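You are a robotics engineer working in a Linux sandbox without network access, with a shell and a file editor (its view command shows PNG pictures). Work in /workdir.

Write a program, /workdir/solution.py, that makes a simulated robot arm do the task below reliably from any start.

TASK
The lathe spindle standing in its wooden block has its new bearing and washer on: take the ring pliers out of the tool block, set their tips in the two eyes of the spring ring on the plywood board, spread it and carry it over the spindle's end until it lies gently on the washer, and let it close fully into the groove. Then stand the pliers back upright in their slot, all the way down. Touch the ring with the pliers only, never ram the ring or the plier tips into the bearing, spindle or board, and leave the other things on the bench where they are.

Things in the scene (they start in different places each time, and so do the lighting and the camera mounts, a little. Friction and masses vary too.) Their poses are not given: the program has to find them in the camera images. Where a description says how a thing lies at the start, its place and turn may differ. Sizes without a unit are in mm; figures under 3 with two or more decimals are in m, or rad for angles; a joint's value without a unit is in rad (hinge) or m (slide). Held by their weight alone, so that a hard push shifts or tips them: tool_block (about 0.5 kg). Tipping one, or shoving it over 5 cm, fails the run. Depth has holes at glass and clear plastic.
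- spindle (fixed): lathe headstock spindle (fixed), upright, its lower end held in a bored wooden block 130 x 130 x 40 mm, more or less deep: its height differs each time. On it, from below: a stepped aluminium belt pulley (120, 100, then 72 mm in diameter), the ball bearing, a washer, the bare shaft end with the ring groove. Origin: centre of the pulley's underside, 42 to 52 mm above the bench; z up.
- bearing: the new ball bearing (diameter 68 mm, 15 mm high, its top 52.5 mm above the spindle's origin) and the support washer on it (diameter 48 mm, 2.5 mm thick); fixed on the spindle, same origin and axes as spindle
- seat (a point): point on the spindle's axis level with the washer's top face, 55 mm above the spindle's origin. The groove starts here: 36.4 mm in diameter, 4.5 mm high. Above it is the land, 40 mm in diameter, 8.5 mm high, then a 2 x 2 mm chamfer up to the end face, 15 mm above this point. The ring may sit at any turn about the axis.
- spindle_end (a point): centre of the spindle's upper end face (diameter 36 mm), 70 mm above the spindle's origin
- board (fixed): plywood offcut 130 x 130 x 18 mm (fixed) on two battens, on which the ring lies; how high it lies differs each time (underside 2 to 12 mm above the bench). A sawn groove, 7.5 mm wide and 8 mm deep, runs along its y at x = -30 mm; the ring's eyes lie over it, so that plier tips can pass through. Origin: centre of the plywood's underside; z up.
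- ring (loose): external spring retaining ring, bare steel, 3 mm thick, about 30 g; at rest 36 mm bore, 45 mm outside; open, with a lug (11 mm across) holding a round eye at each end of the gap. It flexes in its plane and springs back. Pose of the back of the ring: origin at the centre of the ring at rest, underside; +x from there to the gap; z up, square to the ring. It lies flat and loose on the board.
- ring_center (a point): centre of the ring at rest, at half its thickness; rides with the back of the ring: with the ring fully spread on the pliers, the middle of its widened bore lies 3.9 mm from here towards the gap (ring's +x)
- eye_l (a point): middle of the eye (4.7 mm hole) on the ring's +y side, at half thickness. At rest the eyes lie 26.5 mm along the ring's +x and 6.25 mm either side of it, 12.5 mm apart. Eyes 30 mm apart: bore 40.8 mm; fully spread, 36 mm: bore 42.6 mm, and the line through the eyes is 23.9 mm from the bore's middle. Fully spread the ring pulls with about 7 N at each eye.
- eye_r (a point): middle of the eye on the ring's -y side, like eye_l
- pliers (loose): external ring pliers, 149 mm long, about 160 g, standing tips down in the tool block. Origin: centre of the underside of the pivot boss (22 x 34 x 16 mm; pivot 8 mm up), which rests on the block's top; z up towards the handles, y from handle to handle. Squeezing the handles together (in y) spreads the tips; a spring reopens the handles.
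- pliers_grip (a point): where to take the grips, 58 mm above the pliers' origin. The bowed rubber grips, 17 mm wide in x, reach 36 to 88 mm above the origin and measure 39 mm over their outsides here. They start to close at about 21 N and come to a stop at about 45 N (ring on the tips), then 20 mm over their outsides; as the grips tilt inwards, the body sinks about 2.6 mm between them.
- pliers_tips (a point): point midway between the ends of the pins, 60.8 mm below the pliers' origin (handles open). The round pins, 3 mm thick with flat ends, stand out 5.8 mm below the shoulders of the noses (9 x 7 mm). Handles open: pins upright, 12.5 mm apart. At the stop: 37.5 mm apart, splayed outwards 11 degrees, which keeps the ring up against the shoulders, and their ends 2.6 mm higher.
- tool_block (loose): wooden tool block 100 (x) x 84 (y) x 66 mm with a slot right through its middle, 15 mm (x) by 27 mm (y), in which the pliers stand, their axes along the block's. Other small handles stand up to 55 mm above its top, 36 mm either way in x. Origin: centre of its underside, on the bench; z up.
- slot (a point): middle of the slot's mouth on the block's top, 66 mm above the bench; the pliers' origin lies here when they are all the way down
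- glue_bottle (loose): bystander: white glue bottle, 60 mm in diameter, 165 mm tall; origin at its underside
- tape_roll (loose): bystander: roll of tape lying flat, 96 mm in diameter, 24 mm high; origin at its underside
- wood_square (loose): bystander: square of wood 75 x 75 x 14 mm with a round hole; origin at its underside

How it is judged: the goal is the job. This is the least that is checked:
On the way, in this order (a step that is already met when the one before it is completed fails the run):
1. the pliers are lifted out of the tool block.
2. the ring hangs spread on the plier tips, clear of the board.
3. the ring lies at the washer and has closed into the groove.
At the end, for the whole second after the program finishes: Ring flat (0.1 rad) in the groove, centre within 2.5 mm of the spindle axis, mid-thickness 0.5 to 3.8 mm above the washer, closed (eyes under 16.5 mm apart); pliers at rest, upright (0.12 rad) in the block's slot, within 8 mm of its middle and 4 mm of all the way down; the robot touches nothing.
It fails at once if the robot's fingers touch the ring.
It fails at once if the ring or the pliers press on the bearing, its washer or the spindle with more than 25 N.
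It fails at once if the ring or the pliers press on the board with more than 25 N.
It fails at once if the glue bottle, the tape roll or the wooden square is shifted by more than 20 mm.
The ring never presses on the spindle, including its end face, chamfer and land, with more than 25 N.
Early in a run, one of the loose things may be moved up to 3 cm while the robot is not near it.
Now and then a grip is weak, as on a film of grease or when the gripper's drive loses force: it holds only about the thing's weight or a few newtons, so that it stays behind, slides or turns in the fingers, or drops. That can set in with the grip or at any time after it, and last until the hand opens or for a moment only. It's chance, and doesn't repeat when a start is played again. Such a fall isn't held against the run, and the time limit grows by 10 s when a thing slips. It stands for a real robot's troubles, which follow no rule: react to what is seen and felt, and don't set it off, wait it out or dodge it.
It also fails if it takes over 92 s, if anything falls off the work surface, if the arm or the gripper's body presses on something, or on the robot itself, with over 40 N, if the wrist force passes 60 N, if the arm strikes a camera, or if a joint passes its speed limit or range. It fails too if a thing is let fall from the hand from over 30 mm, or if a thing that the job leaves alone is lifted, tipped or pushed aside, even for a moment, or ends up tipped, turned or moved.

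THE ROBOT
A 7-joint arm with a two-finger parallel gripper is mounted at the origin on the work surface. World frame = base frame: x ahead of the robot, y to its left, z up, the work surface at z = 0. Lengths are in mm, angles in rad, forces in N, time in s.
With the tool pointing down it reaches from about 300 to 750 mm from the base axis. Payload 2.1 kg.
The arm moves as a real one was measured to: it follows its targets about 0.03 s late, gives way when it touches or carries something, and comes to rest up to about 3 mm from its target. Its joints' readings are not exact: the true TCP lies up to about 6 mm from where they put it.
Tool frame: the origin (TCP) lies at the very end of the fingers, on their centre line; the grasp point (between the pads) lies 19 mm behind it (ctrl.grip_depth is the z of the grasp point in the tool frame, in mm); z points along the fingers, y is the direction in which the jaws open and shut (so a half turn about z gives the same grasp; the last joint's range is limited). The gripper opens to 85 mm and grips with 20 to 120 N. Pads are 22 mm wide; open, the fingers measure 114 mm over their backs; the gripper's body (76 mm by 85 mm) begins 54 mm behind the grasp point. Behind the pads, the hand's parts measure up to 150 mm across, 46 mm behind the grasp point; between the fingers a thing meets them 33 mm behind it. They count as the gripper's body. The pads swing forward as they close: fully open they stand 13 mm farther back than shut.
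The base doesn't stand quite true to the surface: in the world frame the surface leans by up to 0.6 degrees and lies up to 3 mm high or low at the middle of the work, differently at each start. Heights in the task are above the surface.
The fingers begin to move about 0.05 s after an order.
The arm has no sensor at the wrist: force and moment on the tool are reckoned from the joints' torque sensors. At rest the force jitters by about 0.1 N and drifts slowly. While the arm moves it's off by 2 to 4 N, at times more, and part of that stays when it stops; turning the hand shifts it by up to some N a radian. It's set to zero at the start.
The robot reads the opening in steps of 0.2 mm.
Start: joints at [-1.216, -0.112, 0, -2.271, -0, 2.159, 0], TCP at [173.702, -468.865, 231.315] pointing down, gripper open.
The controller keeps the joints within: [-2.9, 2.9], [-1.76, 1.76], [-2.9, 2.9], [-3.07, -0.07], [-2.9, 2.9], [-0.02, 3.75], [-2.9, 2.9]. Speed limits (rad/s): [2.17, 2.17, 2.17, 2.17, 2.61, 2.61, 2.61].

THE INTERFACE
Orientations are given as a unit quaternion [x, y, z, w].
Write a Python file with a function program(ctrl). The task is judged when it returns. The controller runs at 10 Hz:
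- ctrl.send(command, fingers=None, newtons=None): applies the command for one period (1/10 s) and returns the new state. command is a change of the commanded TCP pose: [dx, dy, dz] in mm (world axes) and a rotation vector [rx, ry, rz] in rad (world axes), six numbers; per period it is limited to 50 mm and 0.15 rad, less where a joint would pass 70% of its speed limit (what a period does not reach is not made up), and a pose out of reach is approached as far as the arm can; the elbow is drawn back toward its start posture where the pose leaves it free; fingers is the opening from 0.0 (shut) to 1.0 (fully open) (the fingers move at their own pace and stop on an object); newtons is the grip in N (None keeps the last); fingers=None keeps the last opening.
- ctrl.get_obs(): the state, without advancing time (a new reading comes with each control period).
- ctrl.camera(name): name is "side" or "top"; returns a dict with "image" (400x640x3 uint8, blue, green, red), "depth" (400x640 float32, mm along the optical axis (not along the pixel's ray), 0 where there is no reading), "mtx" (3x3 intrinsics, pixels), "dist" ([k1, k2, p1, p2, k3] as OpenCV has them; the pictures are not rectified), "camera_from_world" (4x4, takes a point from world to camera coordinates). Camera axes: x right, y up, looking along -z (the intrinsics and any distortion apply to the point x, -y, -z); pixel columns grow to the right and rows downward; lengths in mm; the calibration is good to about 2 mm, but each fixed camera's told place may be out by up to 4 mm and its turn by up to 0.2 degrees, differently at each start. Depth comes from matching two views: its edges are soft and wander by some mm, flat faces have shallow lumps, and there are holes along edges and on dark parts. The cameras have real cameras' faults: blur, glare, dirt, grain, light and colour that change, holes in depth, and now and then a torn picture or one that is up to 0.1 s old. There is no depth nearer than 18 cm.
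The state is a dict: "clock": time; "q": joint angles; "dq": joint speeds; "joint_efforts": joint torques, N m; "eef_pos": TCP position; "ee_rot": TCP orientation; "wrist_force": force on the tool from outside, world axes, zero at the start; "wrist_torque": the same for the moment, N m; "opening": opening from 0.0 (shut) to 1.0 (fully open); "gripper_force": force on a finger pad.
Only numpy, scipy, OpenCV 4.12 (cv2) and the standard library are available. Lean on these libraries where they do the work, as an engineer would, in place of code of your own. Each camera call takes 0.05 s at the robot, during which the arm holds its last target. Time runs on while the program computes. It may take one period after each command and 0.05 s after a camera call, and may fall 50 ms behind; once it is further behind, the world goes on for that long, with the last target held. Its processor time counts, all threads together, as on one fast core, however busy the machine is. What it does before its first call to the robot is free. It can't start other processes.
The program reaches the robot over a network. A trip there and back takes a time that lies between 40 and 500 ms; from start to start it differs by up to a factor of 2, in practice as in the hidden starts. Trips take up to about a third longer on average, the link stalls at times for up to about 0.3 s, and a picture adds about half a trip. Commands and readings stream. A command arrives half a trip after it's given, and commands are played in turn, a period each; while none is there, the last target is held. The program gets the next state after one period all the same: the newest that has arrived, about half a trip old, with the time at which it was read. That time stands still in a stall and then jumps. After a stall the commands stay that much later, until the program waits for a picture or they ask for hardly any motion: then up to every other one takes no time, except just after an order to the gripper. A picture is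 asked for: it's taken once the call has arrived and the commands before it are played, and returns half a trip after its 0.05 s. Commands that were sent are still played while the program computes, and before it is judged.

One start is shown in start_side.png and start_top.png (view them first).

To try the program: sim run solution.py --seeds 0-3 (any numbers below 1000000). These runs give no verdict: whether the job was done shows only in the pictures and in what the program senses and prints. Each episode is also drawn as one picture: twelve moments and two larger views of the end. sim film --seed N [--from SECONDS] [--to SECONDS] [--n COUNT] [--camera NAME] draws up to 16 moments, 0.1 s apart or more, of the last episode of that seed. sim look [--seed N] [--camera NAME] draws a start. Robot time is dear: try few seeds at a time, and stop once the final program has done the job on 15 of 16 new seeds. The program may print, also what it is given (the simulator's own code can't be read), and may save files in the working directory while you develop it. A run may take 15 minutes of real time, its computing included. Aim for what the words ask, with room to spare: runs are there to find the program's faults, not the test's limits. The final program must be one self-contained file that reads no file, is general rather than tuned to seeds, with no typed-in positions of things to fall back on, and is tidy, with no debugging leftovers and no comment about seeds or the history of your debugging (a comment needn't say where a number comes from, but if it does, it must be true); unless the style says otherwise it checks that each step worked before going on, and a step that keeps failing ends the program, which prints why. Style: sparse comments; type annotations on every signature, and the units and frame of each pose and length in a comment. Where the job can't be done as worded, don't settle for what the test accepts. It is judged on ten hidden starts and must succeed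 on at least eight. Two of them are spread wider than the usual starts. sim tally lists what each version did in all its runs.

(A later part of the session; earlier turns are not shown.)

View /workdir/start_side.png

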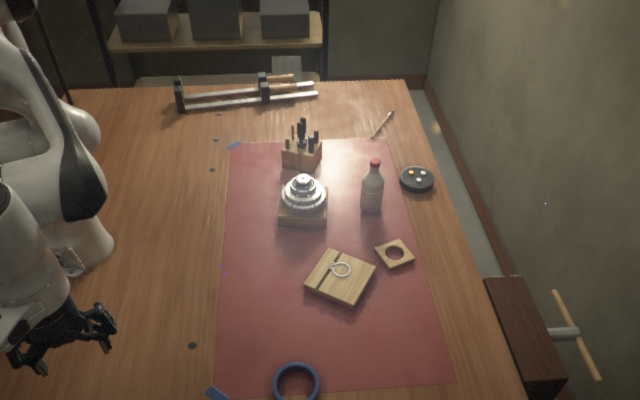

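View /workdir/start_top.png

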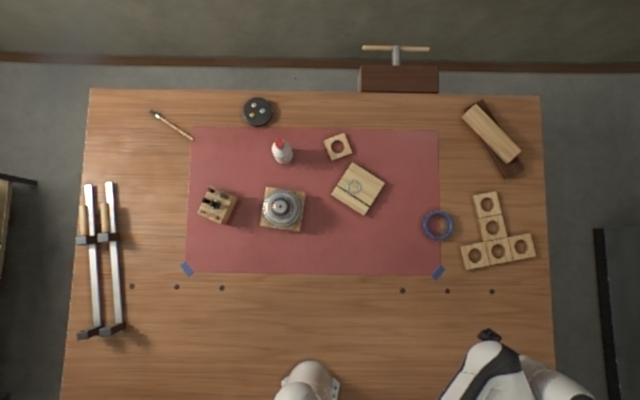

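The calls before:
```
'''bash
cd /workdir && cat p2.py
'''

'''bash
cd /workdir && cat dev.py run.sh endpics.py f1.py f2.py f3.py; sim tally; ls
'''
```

```text

# ---------------------------------------------------------------- the arm

class Arm:
    """Motion of the hand, in the robot frame."""
    STROKE = 85.0

    def __init__(self, ctrl: Any) -> None:
        self.ctrl = ctrl
        self.state = ctrl.get_obs()
        self.target = self.hand
        self.point = ORIGIN  # the point that is steered, hand frame
        self.fresh = True  # the last period brought a new reading
        self.held: tuple[float, float] | None = None  # opening and pad force of the grip that is watched

    @property
    def hand(self) -> Array:
        turn = Rotation.from_quat(self.state["ee_rot"]) * Rotation.from_rotvec([np.pi, 0, 0])
        return pose(self.state["eef_pos"], turn.as_rotvec())

    @property
    def opening(self) -> float:
        return self.state["opening"] * self.STROKE

    @property
    def squeeze(self) -> float:
        return self.state["gripper_force"]

    @property
    def lift_force(self) -> float:
        return float(self.state["wrist_force"][2])

    @property
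    def error(self) -> Array:
        return apply(self.target, self.point) - apply(self.hand, self.point)

    def step(self, target: Array | None = None, trim: Vector = (0, 0, 0), opening: float | None = None,
             newtons: float | None = None) -> None:
        """One period. The trim is commanded on top of the target, against the arm's sag and friction."""
        target = self.target if target is None else target
        command = np.r_[target[:3, 3] - self.target[:3, 3] + trim, rotvec_of(target @ np.linalg.inv(self.target))]
        clock = self.state["clock"]
        self.state = self.ctrl.send(command, None if opening is None else opening / self.STROKE, newtons)
        self.target, self.fresh = target, self.state["clock"] > clock + 0.03
        if self.held and (abs(self.opening - self.held[0]) > 1.0 or self.squeeze < 0.5 * self.held[1]):
            self.held = None
            raise Slip(f"the grip changed to {self.opening:.1f} mm and {self.squeeze:.0f} N")

    def wait(self, periods: int) -> None:
        """Hold the target for some fresh readings."""
        for _ in range(periods + 8):
            self.step()
            periods -= self.fresh
            if periods <= 0:
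                return

    def rest(self) -> None:
        """Stop in free air, and take the pose reached as the target."""
        self.wait(1)
        for _ in range(12):
            self.step()
            if self.fresh and np.abs(self.state["dq"]).max() < 0.02:
                break
        self.target = self.hand

    def set_fingers(self, opening: float, newtons: float) -> None:
        self.held = None
        self.step(opening=opening, newtons=newtons)
        self.wait(1)
        for _ in range(15):
            before = self.opening
            self.wait(1)
            if abs(self.opening - before) < 0.3:
                return

    def watch_grip(self) -> None:
        self.held = (self.opening, self.squeeze)

    def glide(self, goal: Array, speed: float = 400.0) -> None:
        """Move the steered point along a straight line, at no more than speed mm/s."""
        start = self.target
        origin, turn = apply(start, self.point), rotvec_of(goal @ np.linalg.inv(start))
        shift = apply(goal, self.point) - origin
        length = np.linalg.norm(shift)
        seconds = max(1.5 * length / speed, 1.5 * np.linalg.norm(turn) / 1.4, np.sqrt(length / 200), 0.1)
        for t in np.linspace(0, 1, int(np.ceil(10 * seconds)) + 1)[1:]:
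            share = t * t * (3 - 2 * t)
            self.step(pose(share * shift) @ turn_about(origin, share * turn) @ start)

    def rise(self, height: float, speed: float = 100.0) -> None:
        self.glide(pose(height * UP) @ self.target, speed)

    def arrive(self, goal: Array, speed: float = 400.0) -> None:
        """Glide and stop, making up whatever the controller cut from the commands."""
        for _ in range(3):
            self.glide(goal, speed)
            self.rest()
            miss = np.linalg.inv(goal) @ self.hand
            if np.linalg.norm(miss[:3, 3]) < 6 and np.linalg.norm(rotvec_of(miss)) < 0.03:
                return
        raise Failure("the arm does not reach its goal")

    def travel(self, goal: Array, height: float) -> None:
        """Go up, across and down, with the steered point at least at the height while it crosses."""
        def raised(frame: Array) -> Array:
            return pose(max(height - apply(frame, self.point)[2], 0) * UP) @ frame

        if np.hypot(*(apply(goal, self.point) - apply(self.target, self.point))[:2]) > 40:
            if apply(self.target, self.point)[2] < height - 6:
                self.arrive(raised(self.target), 250)
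            if apply(goal, self.point)[2] < height - 6:
                self.arrive(raised(goal))
        self.arrive(goal, 250 if apply(goal, self.point)[2] < height - 6 else 400)

    def press(self, depth: float, rate: float, limit: float = 4.0, steer: float = np.inf) -> float:
        """Sink by up to depth, at rate mm per period, holding the line for the first steer mm.
        Gives the upward force once it passes the limit, or 0 if nothing was met."""
        self.wait(2)
        free, start = [self.lift_force], self.hand[2, 3]
        for _ in range(int((depth + 8) / rate) + 8):
            sunk = start - self.hand[2, 3]
            if sunk > depth:
                break
            trim = np.clip(0.2 * self.error, -1, 1) * [1, 1, 0] * (self.fresh and sunk < steer)
            self.step(pose(-rate * self.fresh * UP) @ self.target, trim)
            load = self.lift_force - np.median(free)
            if load > limit:
                return load
            if load < 1.5:
                free.append(self.lift_force)
        return 0.0

    def look(self, name: str = "side") -> tuple[View, Array]:
        """A view, and the pose of the hand, at rest in free air, while it was taken."""
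        frames = [self.ctrl.camera(name), self.ctrl.camera(name)]
        self.state = self.ctrl.get_obs()
        self.target = self.hand
        return View(frames + [self.ctrl.camera(name)]), self.hand


# ---------------------------------------------------------------- the job

class Job:
    CLEAR = 190.0  # height at which the tips pass over everything on the bench, mm
    GRASP = pose([0, 0, -40.5])  # the pliers as they are meant to be taken, hand frame
    SINK = 4.1  # how far the pliers' body moves out of the hand when squeezed to the stop, mm
    GIVE = 0.1  # of the grip under a push on the tips, mm/N
    AROUND = 58.0  # opening that clears the grips, mm
    RELAXED = 37.4  # opening that holds the pliers with their tips together, mm

    def __init__(self, ctrl: Any) -> None:
        self.arm = Arm(ctrl)
        top, self.empty = self.arm.look("top")[0], self.arm.look()[0]
        above, self.bench = Bench(top), Bench(self.empty)
        spindle, board, block = above.find_spindle(), above.find_board(), above.find_block()
        box, slot_from_above = self.bench.fit_box(board, (65, 65), board[3], [board[2]]), above.frame(block, BLOCK_HEIGHT, block[2])
        # Poses in the seen frame: the spindle's end, the board's top and the slot's mouth.
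        self.end = locate_spindle(self.empty, self.bench.frame(self.bench.fit_spindle(spindle), spindle[2]))
        self.board = locate_board(self.empty, self.bench.frame(box, box[3], board[2]))
        self.slot = self.find_slot(self.bench, slot_from_above)
        self.ring = locate_ring(self.empty, self.board)  # board frame
        if self.ring is None:
            self.ring = locate_ring(top, locate_board(top, above.frame(board, board[3], board[2])))
        # Seen frame minus robot frame, mm: near the hand and at the block. At first, halfway between the cameras.
        self.offset = self.block_offset = (self.slot - slot_from_above)[:3, 3] / 2
        self.home = pose(-self.offset) @ self.slot  # the slot's mouth, robot frame
        self.taken = self.arm.hand  # the hand when it last closed on the pliers, robot frame
        self.grip = self.GRASP  # the pliers, hand frame
        self.turn = 0.0  # of the jaws, when the grip was last updated
        self.holding = False  # the pliers are in the hand
        self.firm = False  # and their grip can be relied on
        self.loaded = False  # the ring is spread on the tips
        self.seated = False  # it has been lowered on to the washer
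        self.fitted = False  # it has closed into the groove
        note("survey end", self.end[:3, 3], "ring", self.ring, "slot", self.slot[:3, 3], yaw_of(self.slot), self.offset)

    def report(self, text: str) -> None:
        print(f"{self.arm.state['clock']:5.1f} s: {text}")

    # ---- where things are

    def find_slot(self, bench: Bench, last: Array) -> Array:
        """Pose of the slot, seen frame, up to some cm from where it last was."""
        xy = bench.best(bench.share(58, 75, 0, 42) * bench.within(last[:2, 3], 50), "tool block")
        box = bench.fit_box(xy, (50, 42), BLOCK_HEIGHT, yaw_of(last) + np.arange(-0.5, 0.6, 0.1))
        smear = 1.2 * self.empty.across(last[:3, 3])[2]  # depth draws the block out along the line of sight
        return self.bench.frame(box[:2] - smear[:2], BLOCK_HEIGHT, box[2])

    def look_at_block(self) -> View:
        """Update the slot's pose, and check that the pliers stand in it."""
        view = self.arm.look()[0]
        bench = Bench(view)
        self.slot = self.find_slot(bench, self.slot)
        handles = bench.find_handles(self.slot)
        note("handles", handles)
        if handles is None or np.hypot(*handles[:2]) > 14 or handles[2] > 82:
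            raise Failure("the pliers are not standing in the block")
        return view

    def find_eyes(self, view: View) -> Array:
        """Seen pose on the board midway between the eyes, with x towards the ring's middle."""
        ring = locate_ring(view, self.board)
        note("ring again", ring)
        if ring is None and self.ring is None:
            raise Failure("the ring is not on the board")
        if ring is None:
            ring = self.ring
        elif self.ring is not None and (np.abs(ring - self.ring) < [1.2, 1.2, 0.1]).all():
            ring = (ring + self.ring) / 2
        self.ring = None
        return self.board @ pose([ring[0], ring[1], 0], ring[2] * UP) @ pose([-BORE_AT_REST, 0, 0])

    def hand_for(self, frame: Array, point: Vector = TIPS) -> Array:
        """Hand pose, robot frame, that lines the pliers up with a seen pose and puts a point of theirs on it."""
        return pose(-self.offset) @ frame @ pose(-np.asarray(point)) @ np.linalg.inv(self.grip)

    def pliers_in(self, frame: Array, point: Vector = TIPS) -> Array:
        """Where a point of the pliers is now, relative to a seen pose."""
        return apply(np.linalg.inv(frame) @ pose(self.offset) @ self.arm.hand @ self.grip, point)

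    def set_grip(self, grip: Array) -> None:
        """Take a pose of the pliers in the hand, allowing for any squeezing since the last one."""
        turn = jaw_turn(self.arm.opening)
        self.grip, self.turn = grip @ pose(self.SINK * (self.turn - turn) / FULL_TURN * UP), turn
        self.arm.point = apply(self.grip, TIPS)

    def sight(self, looks: list[tuple[View, Array]], slack: Vector) -> float:
        """Correct the offset and the grip from pictures; gives how far the tips were from where they were expected."""
        shift, grip = locate_pliers([(view, pose(self.offset) @ hand) for view, hand in looks], self.empty, self.grip,
                                    self.turn, self.loaded, slack)
        hand = looks[-1][1]
        surprise = np.linalg.norm(shift + apply(hand @ grip, TIPS) - apply(hand @ self.grip, TIPS))
        up = self.empty.across(apply(hand @ grip, TIPS))[1]
        if abs(shift @ up) > 8:  # more than the camera can be out, so the pliers have slid
            grip, shift = grip @ pose(shift @ up / up[2] * UP), shift - (shift @ up) * up
        self.offset = self.offset + shift
        self.set_grip(grip)
        note("sight", rotvec_of(grip) * 100, self.arm.point, "shift", shift, "off", self.offset, surprise)
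        return float(surprise)

    def gauge(self, place: Array) -> View:
        """Bring the tips to a seen pose, and measure the pliers there from two sides."""
        wrist = np.arctan2(place[1, 3], place[0, 3]) - yaw_of(self.hand_for(place))
        self.arm.travel(self.hand_for(place @ pose(rotvec=(-1.3 if wrist < 0.9 else 1.3) * UP)), self.CLEAR)
        first = self.arm.look()
        self.arm.arrive(self.hand_for(place))
        second = self.arm.look()
        self.sight([first, second], [0.05, 0.1, 0.04])
        return second[0]

    def sound(self, surface: Array, point: Vector) -> None:
        """Touch a surface gently with a point of the pliers, since the camera leaves their distance open."""
        self.arm.glide(self.hand_for(surface @ pose(14 * UP), point), 150)
        load = self.arm.press(26, 1.0)
        if not load:
            raise Slip("the tips did not meet the surface")
        height = self.pliers_in(surface, point)[2] + self.GIVE * load
        along = self.empty.across(surface[:3, 3])[2]
        self.offset = self.offset - along * height / along[2]
        note("sound", height, load, self.offset)
        self.arm.rise(13)

    # ---- working the handles

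    def spread(self, lift: float) -> bool:
        """Squeeze the handles to their stop, rising by lift mm per period; tells whether the ring resisted."""
        arm = self.arm
        arm.held, start = None, arm.opening
        arm.step(opening=start - 0.6)
        curve = []
        for opening in np.r_[np.arange(start - 2.5, 14, -2.0), [14] * 3]:
            arm.step(pose(lift * (opening > 20) * UP) @ arm.target, opening=opening, newtons=60)
            curve.append((arm.opening, arm.squeeze))
        arm.set_fingers(14, 60)
        self.set_grip(self.grip)
        note("spread", np.array(curve).T, arm.opening, arm.squeeze)
        if not (15 < arm.opening < 20 and arm.squeeze > 45):
            raise Slip(f"squeezing ended at {arm.opening:.1f} mm and {arm.squeeze:.0f} N")
        # The pliers' own spring takes about 21 N at 38 mm and 0.9 N more for each mm.
        extra = [force - 21 - 0.9 * (38 - opening) for opening, force in curve if 20.5 < opening < 26]
        self.loaded = not extra or np.mean(extra) > 3
        self.report(f"handles squeezed, ring {'on' if self.loaded else 'not on'} ({np.mean(extra or 0):.1f} N over the spring)")
        arm.watch_grip()
        return self.loaded

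    def relax(self, shift: Array) -> bool:
        """Let the handles open while the hand moves by shift (mm, robot frame); tells whether they followed all the way."""
        arm = self.arm
        arm.held = None
        openings = np.r_[np.linspace(19, self.RELAXED, 12), [self.RELAXED] * 12]
        for count, opening in enumerate(openings):
            arm.step(pose(shift / 12 * (count < 12)) @ arm.target, opening=opening)
            if arm.squeeze < 14 or arm.opening > self.RELAXED - 0.3:
                break
        note("release", arm.opening, arm.squeeze, self.pliers_in(self.end))
        followed = arm.squeeze >= 14 and arm.opening > self.RELAXED - 0.3
        arm.set_fingers(0, 20)
        self.set_grip(self.grip)
        arm.watch_grip()
        return followed

    def let_go(self) -> None:
        self.arm.set_fingers(self.AROUND, 20)
        self.holding = False
        self.arm.arrive(pose(110 * UP) @ self.arm.target, 250)

    # ---- the steps

    def take_pliers(self) -> None:
        arm = self.arm
        self.grip, self.turn, self.offset, arm.point = self.GRASP, 0.0, self.block_offset, ORIGIN
        arm.step(opening=0, newtons=20)
        arm.travel(pose(-self.offset) @ self.slot @ pose(150 * UP), self.CLEAR)
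        if arm.opening > 1:
            arm.set_fingers(0, 20)
        view = self.look_at_block()
        self.offset = self.block_offset = self.offset + locate_fingers(view, self.empty, pose(self.offset) @ arm.hand)
        note("take", self.slot[:3, 3], yaw_of(self.slot), self.offset)
        arm.step(opening=self.AROUND)
        arm.glide(self.hand_for(self.slot @ pose(85 * UP), ORIGIN), 200)
        arm.glide(self.hand_for(self.slot @ pose(13 * UP), ORIGIN), 150)
        if arm.press(11.5, 1.3, 9):
            raise Failure("the hand met something on its way down around the pliers")
        arm.set_fingers(0, 20)
        self.holding, self.firm, self.taken, self.home = True, True, arm.hand, pose(-self.offset) @ self.slot
        self.set_grip(self.GRASP)
        note("held", arm.opening, arm.squeeze, self.pliers_in(self.slot, ORIGIN))
        if not (36 < arm.opening < 42 and arm.squeeze > 15):
            raise Slip(f"the grip is {arm.opening:.1f} mm and {arm.squeeze:.0f} N")
        arm.watch_grip()
        arm.arrive(pose((self.CLEAR - apply(arm.target, arm.point)[2]) * UP) @ arm.target, 180)
        self.report(f"pliers lifted out, grips {arm.opening:.1f} mm apart")

    def pick_ring(self) -> None:
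        arm = self.arm
        away = np.cross(UP, self.empty.across(self.board[:3, 3])[0])
        perch = pose(25 * away + 42 * UP) @ self.board  # from here the pliers hide nothing of the ring
        view = self.gauge(perch)
        moved = np.linalg.inv(self.GRASP) @ self.grip
        if np.linalg.norm(rotvec_of(moved)) > 0.15 or abs(moved[2, 3]) > 8:
            raise Slip("the pliers have shifted in the fingers")
        stood = apply(self.taken @ self.grip, ORIGIN)  # marks the slot better than the camera does
        if np.linalg.norm(stood - self.home[:3, 3]) < 4:
            self.home[:3, 3] = stood
        for attempt in range(2):
            if attempt:
                arm.rise(15, 50)
                arm.arrive(self.hand_for(perch))
                view = arm.look()[0]
            eyes = self.find_eyes(view)
            self.sound(eyes @ pose([BORE_AT_REST, 0, 0]), TIPS)
            if self.enter_eyes(eyes, away):
                if self.spread(0.35):
                    arm.rise(15, 50)
                    return
                self.relax(ORIGIN)
        raise Failure("the tips do not get into the eyes")

    def enter_eyes(self, eyes: Array, away: Array) -> bool:
        """Lower the tips where the eyes are seen and, while they land on the lugs, around there:
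        first along away, the level direction of sight, in which the camera is least sure."""
        arm, height = self.arm, 13.0
        arm.arrive(self.hand_for(eyes @ pose([-13, 0, height])))
        if self.sight([arm.look()], [0.003, 0.01, 0.005]) > 3:
            raise Slip("the pliers gave way in the fingers")
        for x, y in [(0, 0), (0, 1.2), (0, -1.2), (1.1, 0), (-1.1, 0), (0, 2.4), (0, -2.4)]:
            arm.glide(self.hand_for(pose(x * np.cross(away, UP) + y * away) @ eyes @ pose(height * UP)))
            load = arm.press(height + 6, 0.7)
            depth = RING_THICKNESS - self.pliers_in(eyes)[2] - self.GIVE * load
            note("probe", x, y, self.pliers_in(eyes), depth, load)
            if depth > RING_THICKNESS / 2:
                self.report(f"tips {depth:.1f} mm into the eyes")
                return load > 0
            arm.rise(7)
            height = 9.0
        return False

    def lower_ring(self) -> None:
        """Bring the ring down over the spindle's end until it lies on the washer."""
        arm = self.arm
        bore = np.array([BORE_SPREAD, 0, RING_TOP - RING_THICKNESS])  # middle of the ring's underside, pliers frame
        # The ring's back is held the least firmly, so it gets a little more of the clearance.
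        for x, y in [(0.5, 0), (0.5, 2.5), (0.5, -2.5), (-2, 0), (3, 0)]:
            arm.glide(self.hand_for(self.end @ pose([x, y, 10]), bore))
            load = arm.press(10 + SEAT_DEPTH + 4, 0.9, 6, steer=9)
            depth = -self.pliers_in(self.end, bore)[2] - self.GIVE * load
            if load and 5 < depth < SEAT_DEPTH - 1.8:  # rubbing on the land
                load += arm.press(SEAT_DEPTH, 0.6, 4, steer=0)
                depth = -self.pliers_in(self.end, bore)[2] - self.GIVE * load
            note("lower", x, y, self.pliers_in(self.end, bore), depth, load)
            if not load:
                raise Slip("the ring did not meet the washer")
            if depth > SEAT_DEPTH - 1.8:
                self.seated = True
                self.report(f"ring on the washer, {depth:.1f} mm below the spindle's end")
                return
            arm.rise(max(depth, 0) + 10, 20)
        raise Failure("the ring does not go over the spindle")

    def fit_ring(self) -> None:
        arm = self.arm
        if not self.seated:
            self.gauge(self.end @ pose([-BORE_SPREAD / 2, 0, 50]))
            self.sound(self.end @ pose([10, 0, 0]), jaw_point([0, 4.75, TIPS[2]], FULL_TURN))  # one pin's lowest edge
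            self.lower_ring()
        for _ in range(3):
            arm.rise(1)
            # As the ring closes, its eyes move out from the axis. Caught on the land, it would hold the handles back.
            if self.relax((BORE_SPREAD - BORE_AT_REST - 0.6) * self.end[:3, 0]):
                self.loaded, self.fitted = False, True
                self.report(f"ring closed, grips back at {arm.opening:.1f} mm and {arm.squeeze:.0f} N")
                arm.rise(12, 25)
                return
            self.spread(0.2)
            arm.press(4, 0.5, steer=0)
        raise Failure("the ring does not close into the groove")

    def stow_pliers(self) -> None:
        arm = self.arm
        self.offset = self.block_offset
        slot = self.find_slot(Bench(self.gauge(self.slot @ pose(125 * UP))), self.slot)
        note("slot again", (slot - self.slot)[:3, 3], yaw_of(slot) - yaw_of(self.slot), "seen-home", (pose(-self.offset) @ self.slot - self.home)[:3, 3])
        if np.linalg.norm((slot - self.slot)[:3, 3]) > 2.5 or abs(yaw_of(slot) - yaw_of(self.slot)) > 0.08:
            self.home, self.slot = slot @ np.linalg.inv(self.slot) @ self.home, slot
        mouth = pose(self.offset) @ self.home
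        for x, y in [(0, 0), (0, 3), (0, -3), (2.5, 0), (-2.5, 0)]:
            arm.arrive(self.hand_for(mouth @ pose([x, y, 16])), 250)
            load = arm.press(16 + 8, 2.0) or arm.press(68, 3.0, 6, steer=0)
            note("stow", x, y, self.pliers_in(mouth, ORIGIN), load)
            if self.pliers_in(mouth, ORIGIN)[2] < 14:
                arm.rise(load / 3)
                self.let_go()
                return
            arm.glide(self.hand_for(mouth @ pose([x, y, 10])), 100)
        raise Failure("the pliers do not go into the slot")

    def recover(self) -> None:
        """After a slip, find out what is still in the hand."""
        arm = self.arm
        arm.held = None
        arm.wait(2)
        arm.set_fingers(0, 60 if self.loaded else 20)
        self.set_grip(self.grip)
        note("recover", arm.opening, arm.squeeze)
        if self.seated and (arm.opening > 35 or arm.opening < 8):  # the handles have opened over the groove
            self.fitted = True
        if arm.opening < 8:
            self.holding = self.loaded = False
        elif self.loaded and not self.fitted and arm.squeeze > 45:
            if not self.seated:
                arm.rise(15, 50)
                arm.set_fingers(28, 60)
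                if not self.spread(0):
                    self.relax(ORIGIN)
        else:
            self.loaded = self.firm = False
            lifted = (arm.hand - self.taken)[:3, 3]
            if np.hypot(*lifted[:2]) < 6 and lifted[2] < 90:  # not yet clear of the block: straight back down
                arm.press(lifted[2] - 3, 3.0, 6, steer=0)
                if arm.hand[2, 3] - self.taken[2, 3] < 50:
                    self.let_go()
                    return
            arm.rise(20, 50)
            arm.arrive(pose(max(self.CLEAR - apply(arm.target, arm.point)[2], 0) * UP) @ arm.target, 200)

    def run(self) -> None:
        for _ in range(4):
            try:
                if not self.fitted:
                    if self.holding and not self.firm:
                        self.stow_pliers()
                    if not self.holding:
                        self.take_pliers()
                    if not self.loaded:
                        self.pick_ring()
                    self.fit_ring()
                if self.holding:
                    self.stow_pliers()
                self.look_at_block()
                self.report("done: the pliers stand in the block")
                return
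            except Slip as slip:
                self.report(f"slip: {slip}")
                self.recover()
        raise Failure("the pliers keep slipping")


def program(ctrl: Any) -> None:
    try:
        Job(ctrl).run()
    except Failure as failure:
        print(f"Stopped: {failure}")
```

```text

# ---- dev harness
import pickle, time, zlib
LOG=[]; PICS=[]; NOTES=[]; REC=None
np.set_printoptions(precision=2,suppress=True,linewidth=220)
def note(*a):
    t=REC.last['clock'] if REC else 0
    NOTES.append((t,len(LOG),len(PICS),a)); print('%.1f'%t,*[round(float(x),3) if isinstance(x,(float,np.floating)) else x for x in a])
class Rec:
    def __init__(s,c): s.c=c; s.grip_depth=c.grip_depth; s.last=c.get_obs(); s.sum=np.zeros(6)
    def get_obs(s): s.last=s.c.get_obs(); return s.last
    def send(s,cmd,fingers=None,newtons=None):
        s.last=s.c.send(cmd,fingers,newtons); s.sum=s.sum+cmd; LOG.append(dict(s.last,cmd=s.sum,fingers=fingers,newtons=newtons)); return s.last
    def camera(s,n):
        f=s.c.camera(n); PICS.append(dict(f,name=n,obs=s.c.get_obs(),step=len(LOG))); return f
_program=program
def program(ctrl):
    global REC
    REC=Rec(ctrl)
    try:
        _program(REC); note('END')
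        if REC.last['clock']<80:
            a=Arm(REC); a.rise(40); a.glide(pose([250,-430,300],[0,0,-1.])); a.wait(1); a.look(); a.look('top')
    except Exception as e:
        if type(e).__name__!='Over': raise
    finally:
        key=int(abs(PICS[0]['camera_from_world'][0,3])*1000)
        P=[dict(p,image=cv2.imencode('.png',p['image'],[cv2.IMWRITE_PNG_COMPRESSION,1])[1],depth=(p['depth']*20).clip(0,65535).astype(np.uint16) if i<8 or p['name']=='top' else None) for i,p in enumerate(PICS[:110])]
        pickle.dump((LOG,P,NOTES),open('data/r%d.pkl'%key,'wb')); print('KEY',key)
#!/bin/bash
# run.sh seeds files...
s=$1; shift; cat "$@" dev.py > exp.py
sim run exp.py --seeds $s > log.txt; cat log.txt | tee -a all_logs.txt
awk '/^seed [0-9]+:/{s=$2; sub(":","",s)} /KEY/{print "mv data/r"$2".pkl data/s"s".pkl"}' log.txt | sh
from off import *
out=[]
for s in sys.argv[1:]:
    L,G,N=load(s); n=[x[3] for x in N if x[3][0]=='survey end'][0]; end=n[1]; slot=n[-3]
    side=[g for g in G if g[0]['name']=='side']; tops=[g for g in G if g[0]['name']=='top']
    def crop(v,p,r):
        u,w=np.round(v.project(p)).astype(int); im=np.pad(v.image,((60,60),(60,60),(0,0)))
        return cv2.resize(im[w+60-r:w+60+r,u+60-r:u+60+r],(300,300),interpolation=cv2.INTER_CUBIC)
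    a,b=View(side[0]),View(side[-1]); r=int(46*507/np.linalg.norm(a.eye-end))
    row=np.hstack([crop(a,end-[0,0,10],r),crop(b,end-[0,0,10],r),crop(View(tops[0]),end-[0,0,10],14),crop(View(tops[-1]),end-[0,0,10],14),crop(a,slot+[0,0,25],32),crop(b,slot+[0,0,25],32)])
    cv2.putText(row,s,(5,25),0,.8,(0,255,0),2); out.append(row)
cv2.imwrite('pics/a.png',np.vstack(out))

# ring dragged off the groove and turned before the real pick; block believed 25 mm away
_init=Job.__init__
def init(s,c):
    _init(s,c); s.slot=pose([18,-18,0])@s.slot
Job.__init__=init
_enter=Job.enter_eyes
def enter(s,eyes,away):
    ok=_enter(s,eyes,away)
    if getattr(s,'dragged',0): return ok
    s.dragged=1; a=s.arm
    a.arrive(s.hand_for(eyes@pose([0,0,1.3])),20); a.glide(s.hand_for(eyes@pose([0,0,1.0]))); a.glide(s.hand_for(eyes@pose([17,10,1.0],.3*UP)),25); a.wait(2); note('dragged')
    return False
Job.enter_eyes=enter

# eyes believed 1.9 mm off, spindle believed 4 mm off sideways
_eyes=Job.find_eyes
Job.find_eyes=lambda s,v: pose([0,1.9,0])@_eyes(s,v)
_low=Job.lower_ring
def low(s):
    s.end=s.end@pose([0,-4.2,0]); _low(s)
Job.lower_ring=low

# the fingers barely touch during the first lift; the spindle is believed 3.5 mm too near
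_watch=Arm.watch_grip
def watch(a):
    _watch(a)
    if not getattr(a,'done',0):
        a.done=1; h=a.held; a.held=None; a.set_fingers(41,20); a.rise(48,100); a.step(opening=0,newtons=20); a.held=h
Arm.watch_grip=watch
_low=Job.lower_ring
def low(s):
    s.end=s.end@pose([-3.5,0,0]); _low(s)
Job.lower_ring=low
version 1, grab.py: 1 runs, on seeds 0; peak wrist force 0 N, highest fall 0 mm, largest shift of a thing to be left alone 0 mm
version 2, grab.py: 9 runs, on seeds 1-9; peak wrist force 0 N, highest fall 0 mm, largest shift of a thing to be left alone 0 mm
version 3, exp.py: 1 runs, on seeds 0; peak wrist force 60 N, highest fall 0 mm, largest shift of a thing to be left alone 0 mm
version 4, exp.py: 1 runs, on seeds 0; peak wrist force 8 N, highest fall 0 mm, largest shift of a thing to be left alone 0 mm
version 5, exp.py: 1 runs, on seeds 8; peak wrist force 11 N, highest fall 1 mm, largest shift of a thing to be left alone 0 mm
version 6, exp.py: 1 runs, on seeds 3; peak wrist force 2 N, highest fall 0 mm, largest shift of a thing to be left alone 0 mm
version 7, exp.py: 3 runs, on seeds 1-3; peak wrist force 10 N, highest fall 1 mm, largest shift of a thing to be left alone 0 mm
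version 8, exp.py: 4 runs, on seeds 4-7; peak wrist force 11 N, highest fall 1 mm, largest shift of a thing to be left alone 0 mm
version 9, exp.py: 1 runs, on seeds 10; peak wrist force 8 N, highest fall 1 mm, largest shift of a thing to be left alone 0 mm
version 10, exp.py: 1 runs, on seeds 11; peak wrist force 13 N, highest fall 1 mm, largest shift of a thing to be left alone 0 mm
version 11, exp.py: 1 runs, on seeds 12; peak wrist force 11 N, highest fall 1 mm, largest shift of a thing to be left alone 0 mm
The program as it stands hasn't run.
all_logs.txt
data
dev.py
e1.py
e2.py
e3.py
e4.py
endpics.py
exp.py
f1.py
f2.py
f3.py
fit.py
fit2.py
fit3.py
fit4.py
fit5.py
grab.py
log.txt
mk.sh
mot.py
off.py
p1.py
p2.py
pics
run.sh
start_side.png
start_top.png
t.py
v.py
vis.py
```

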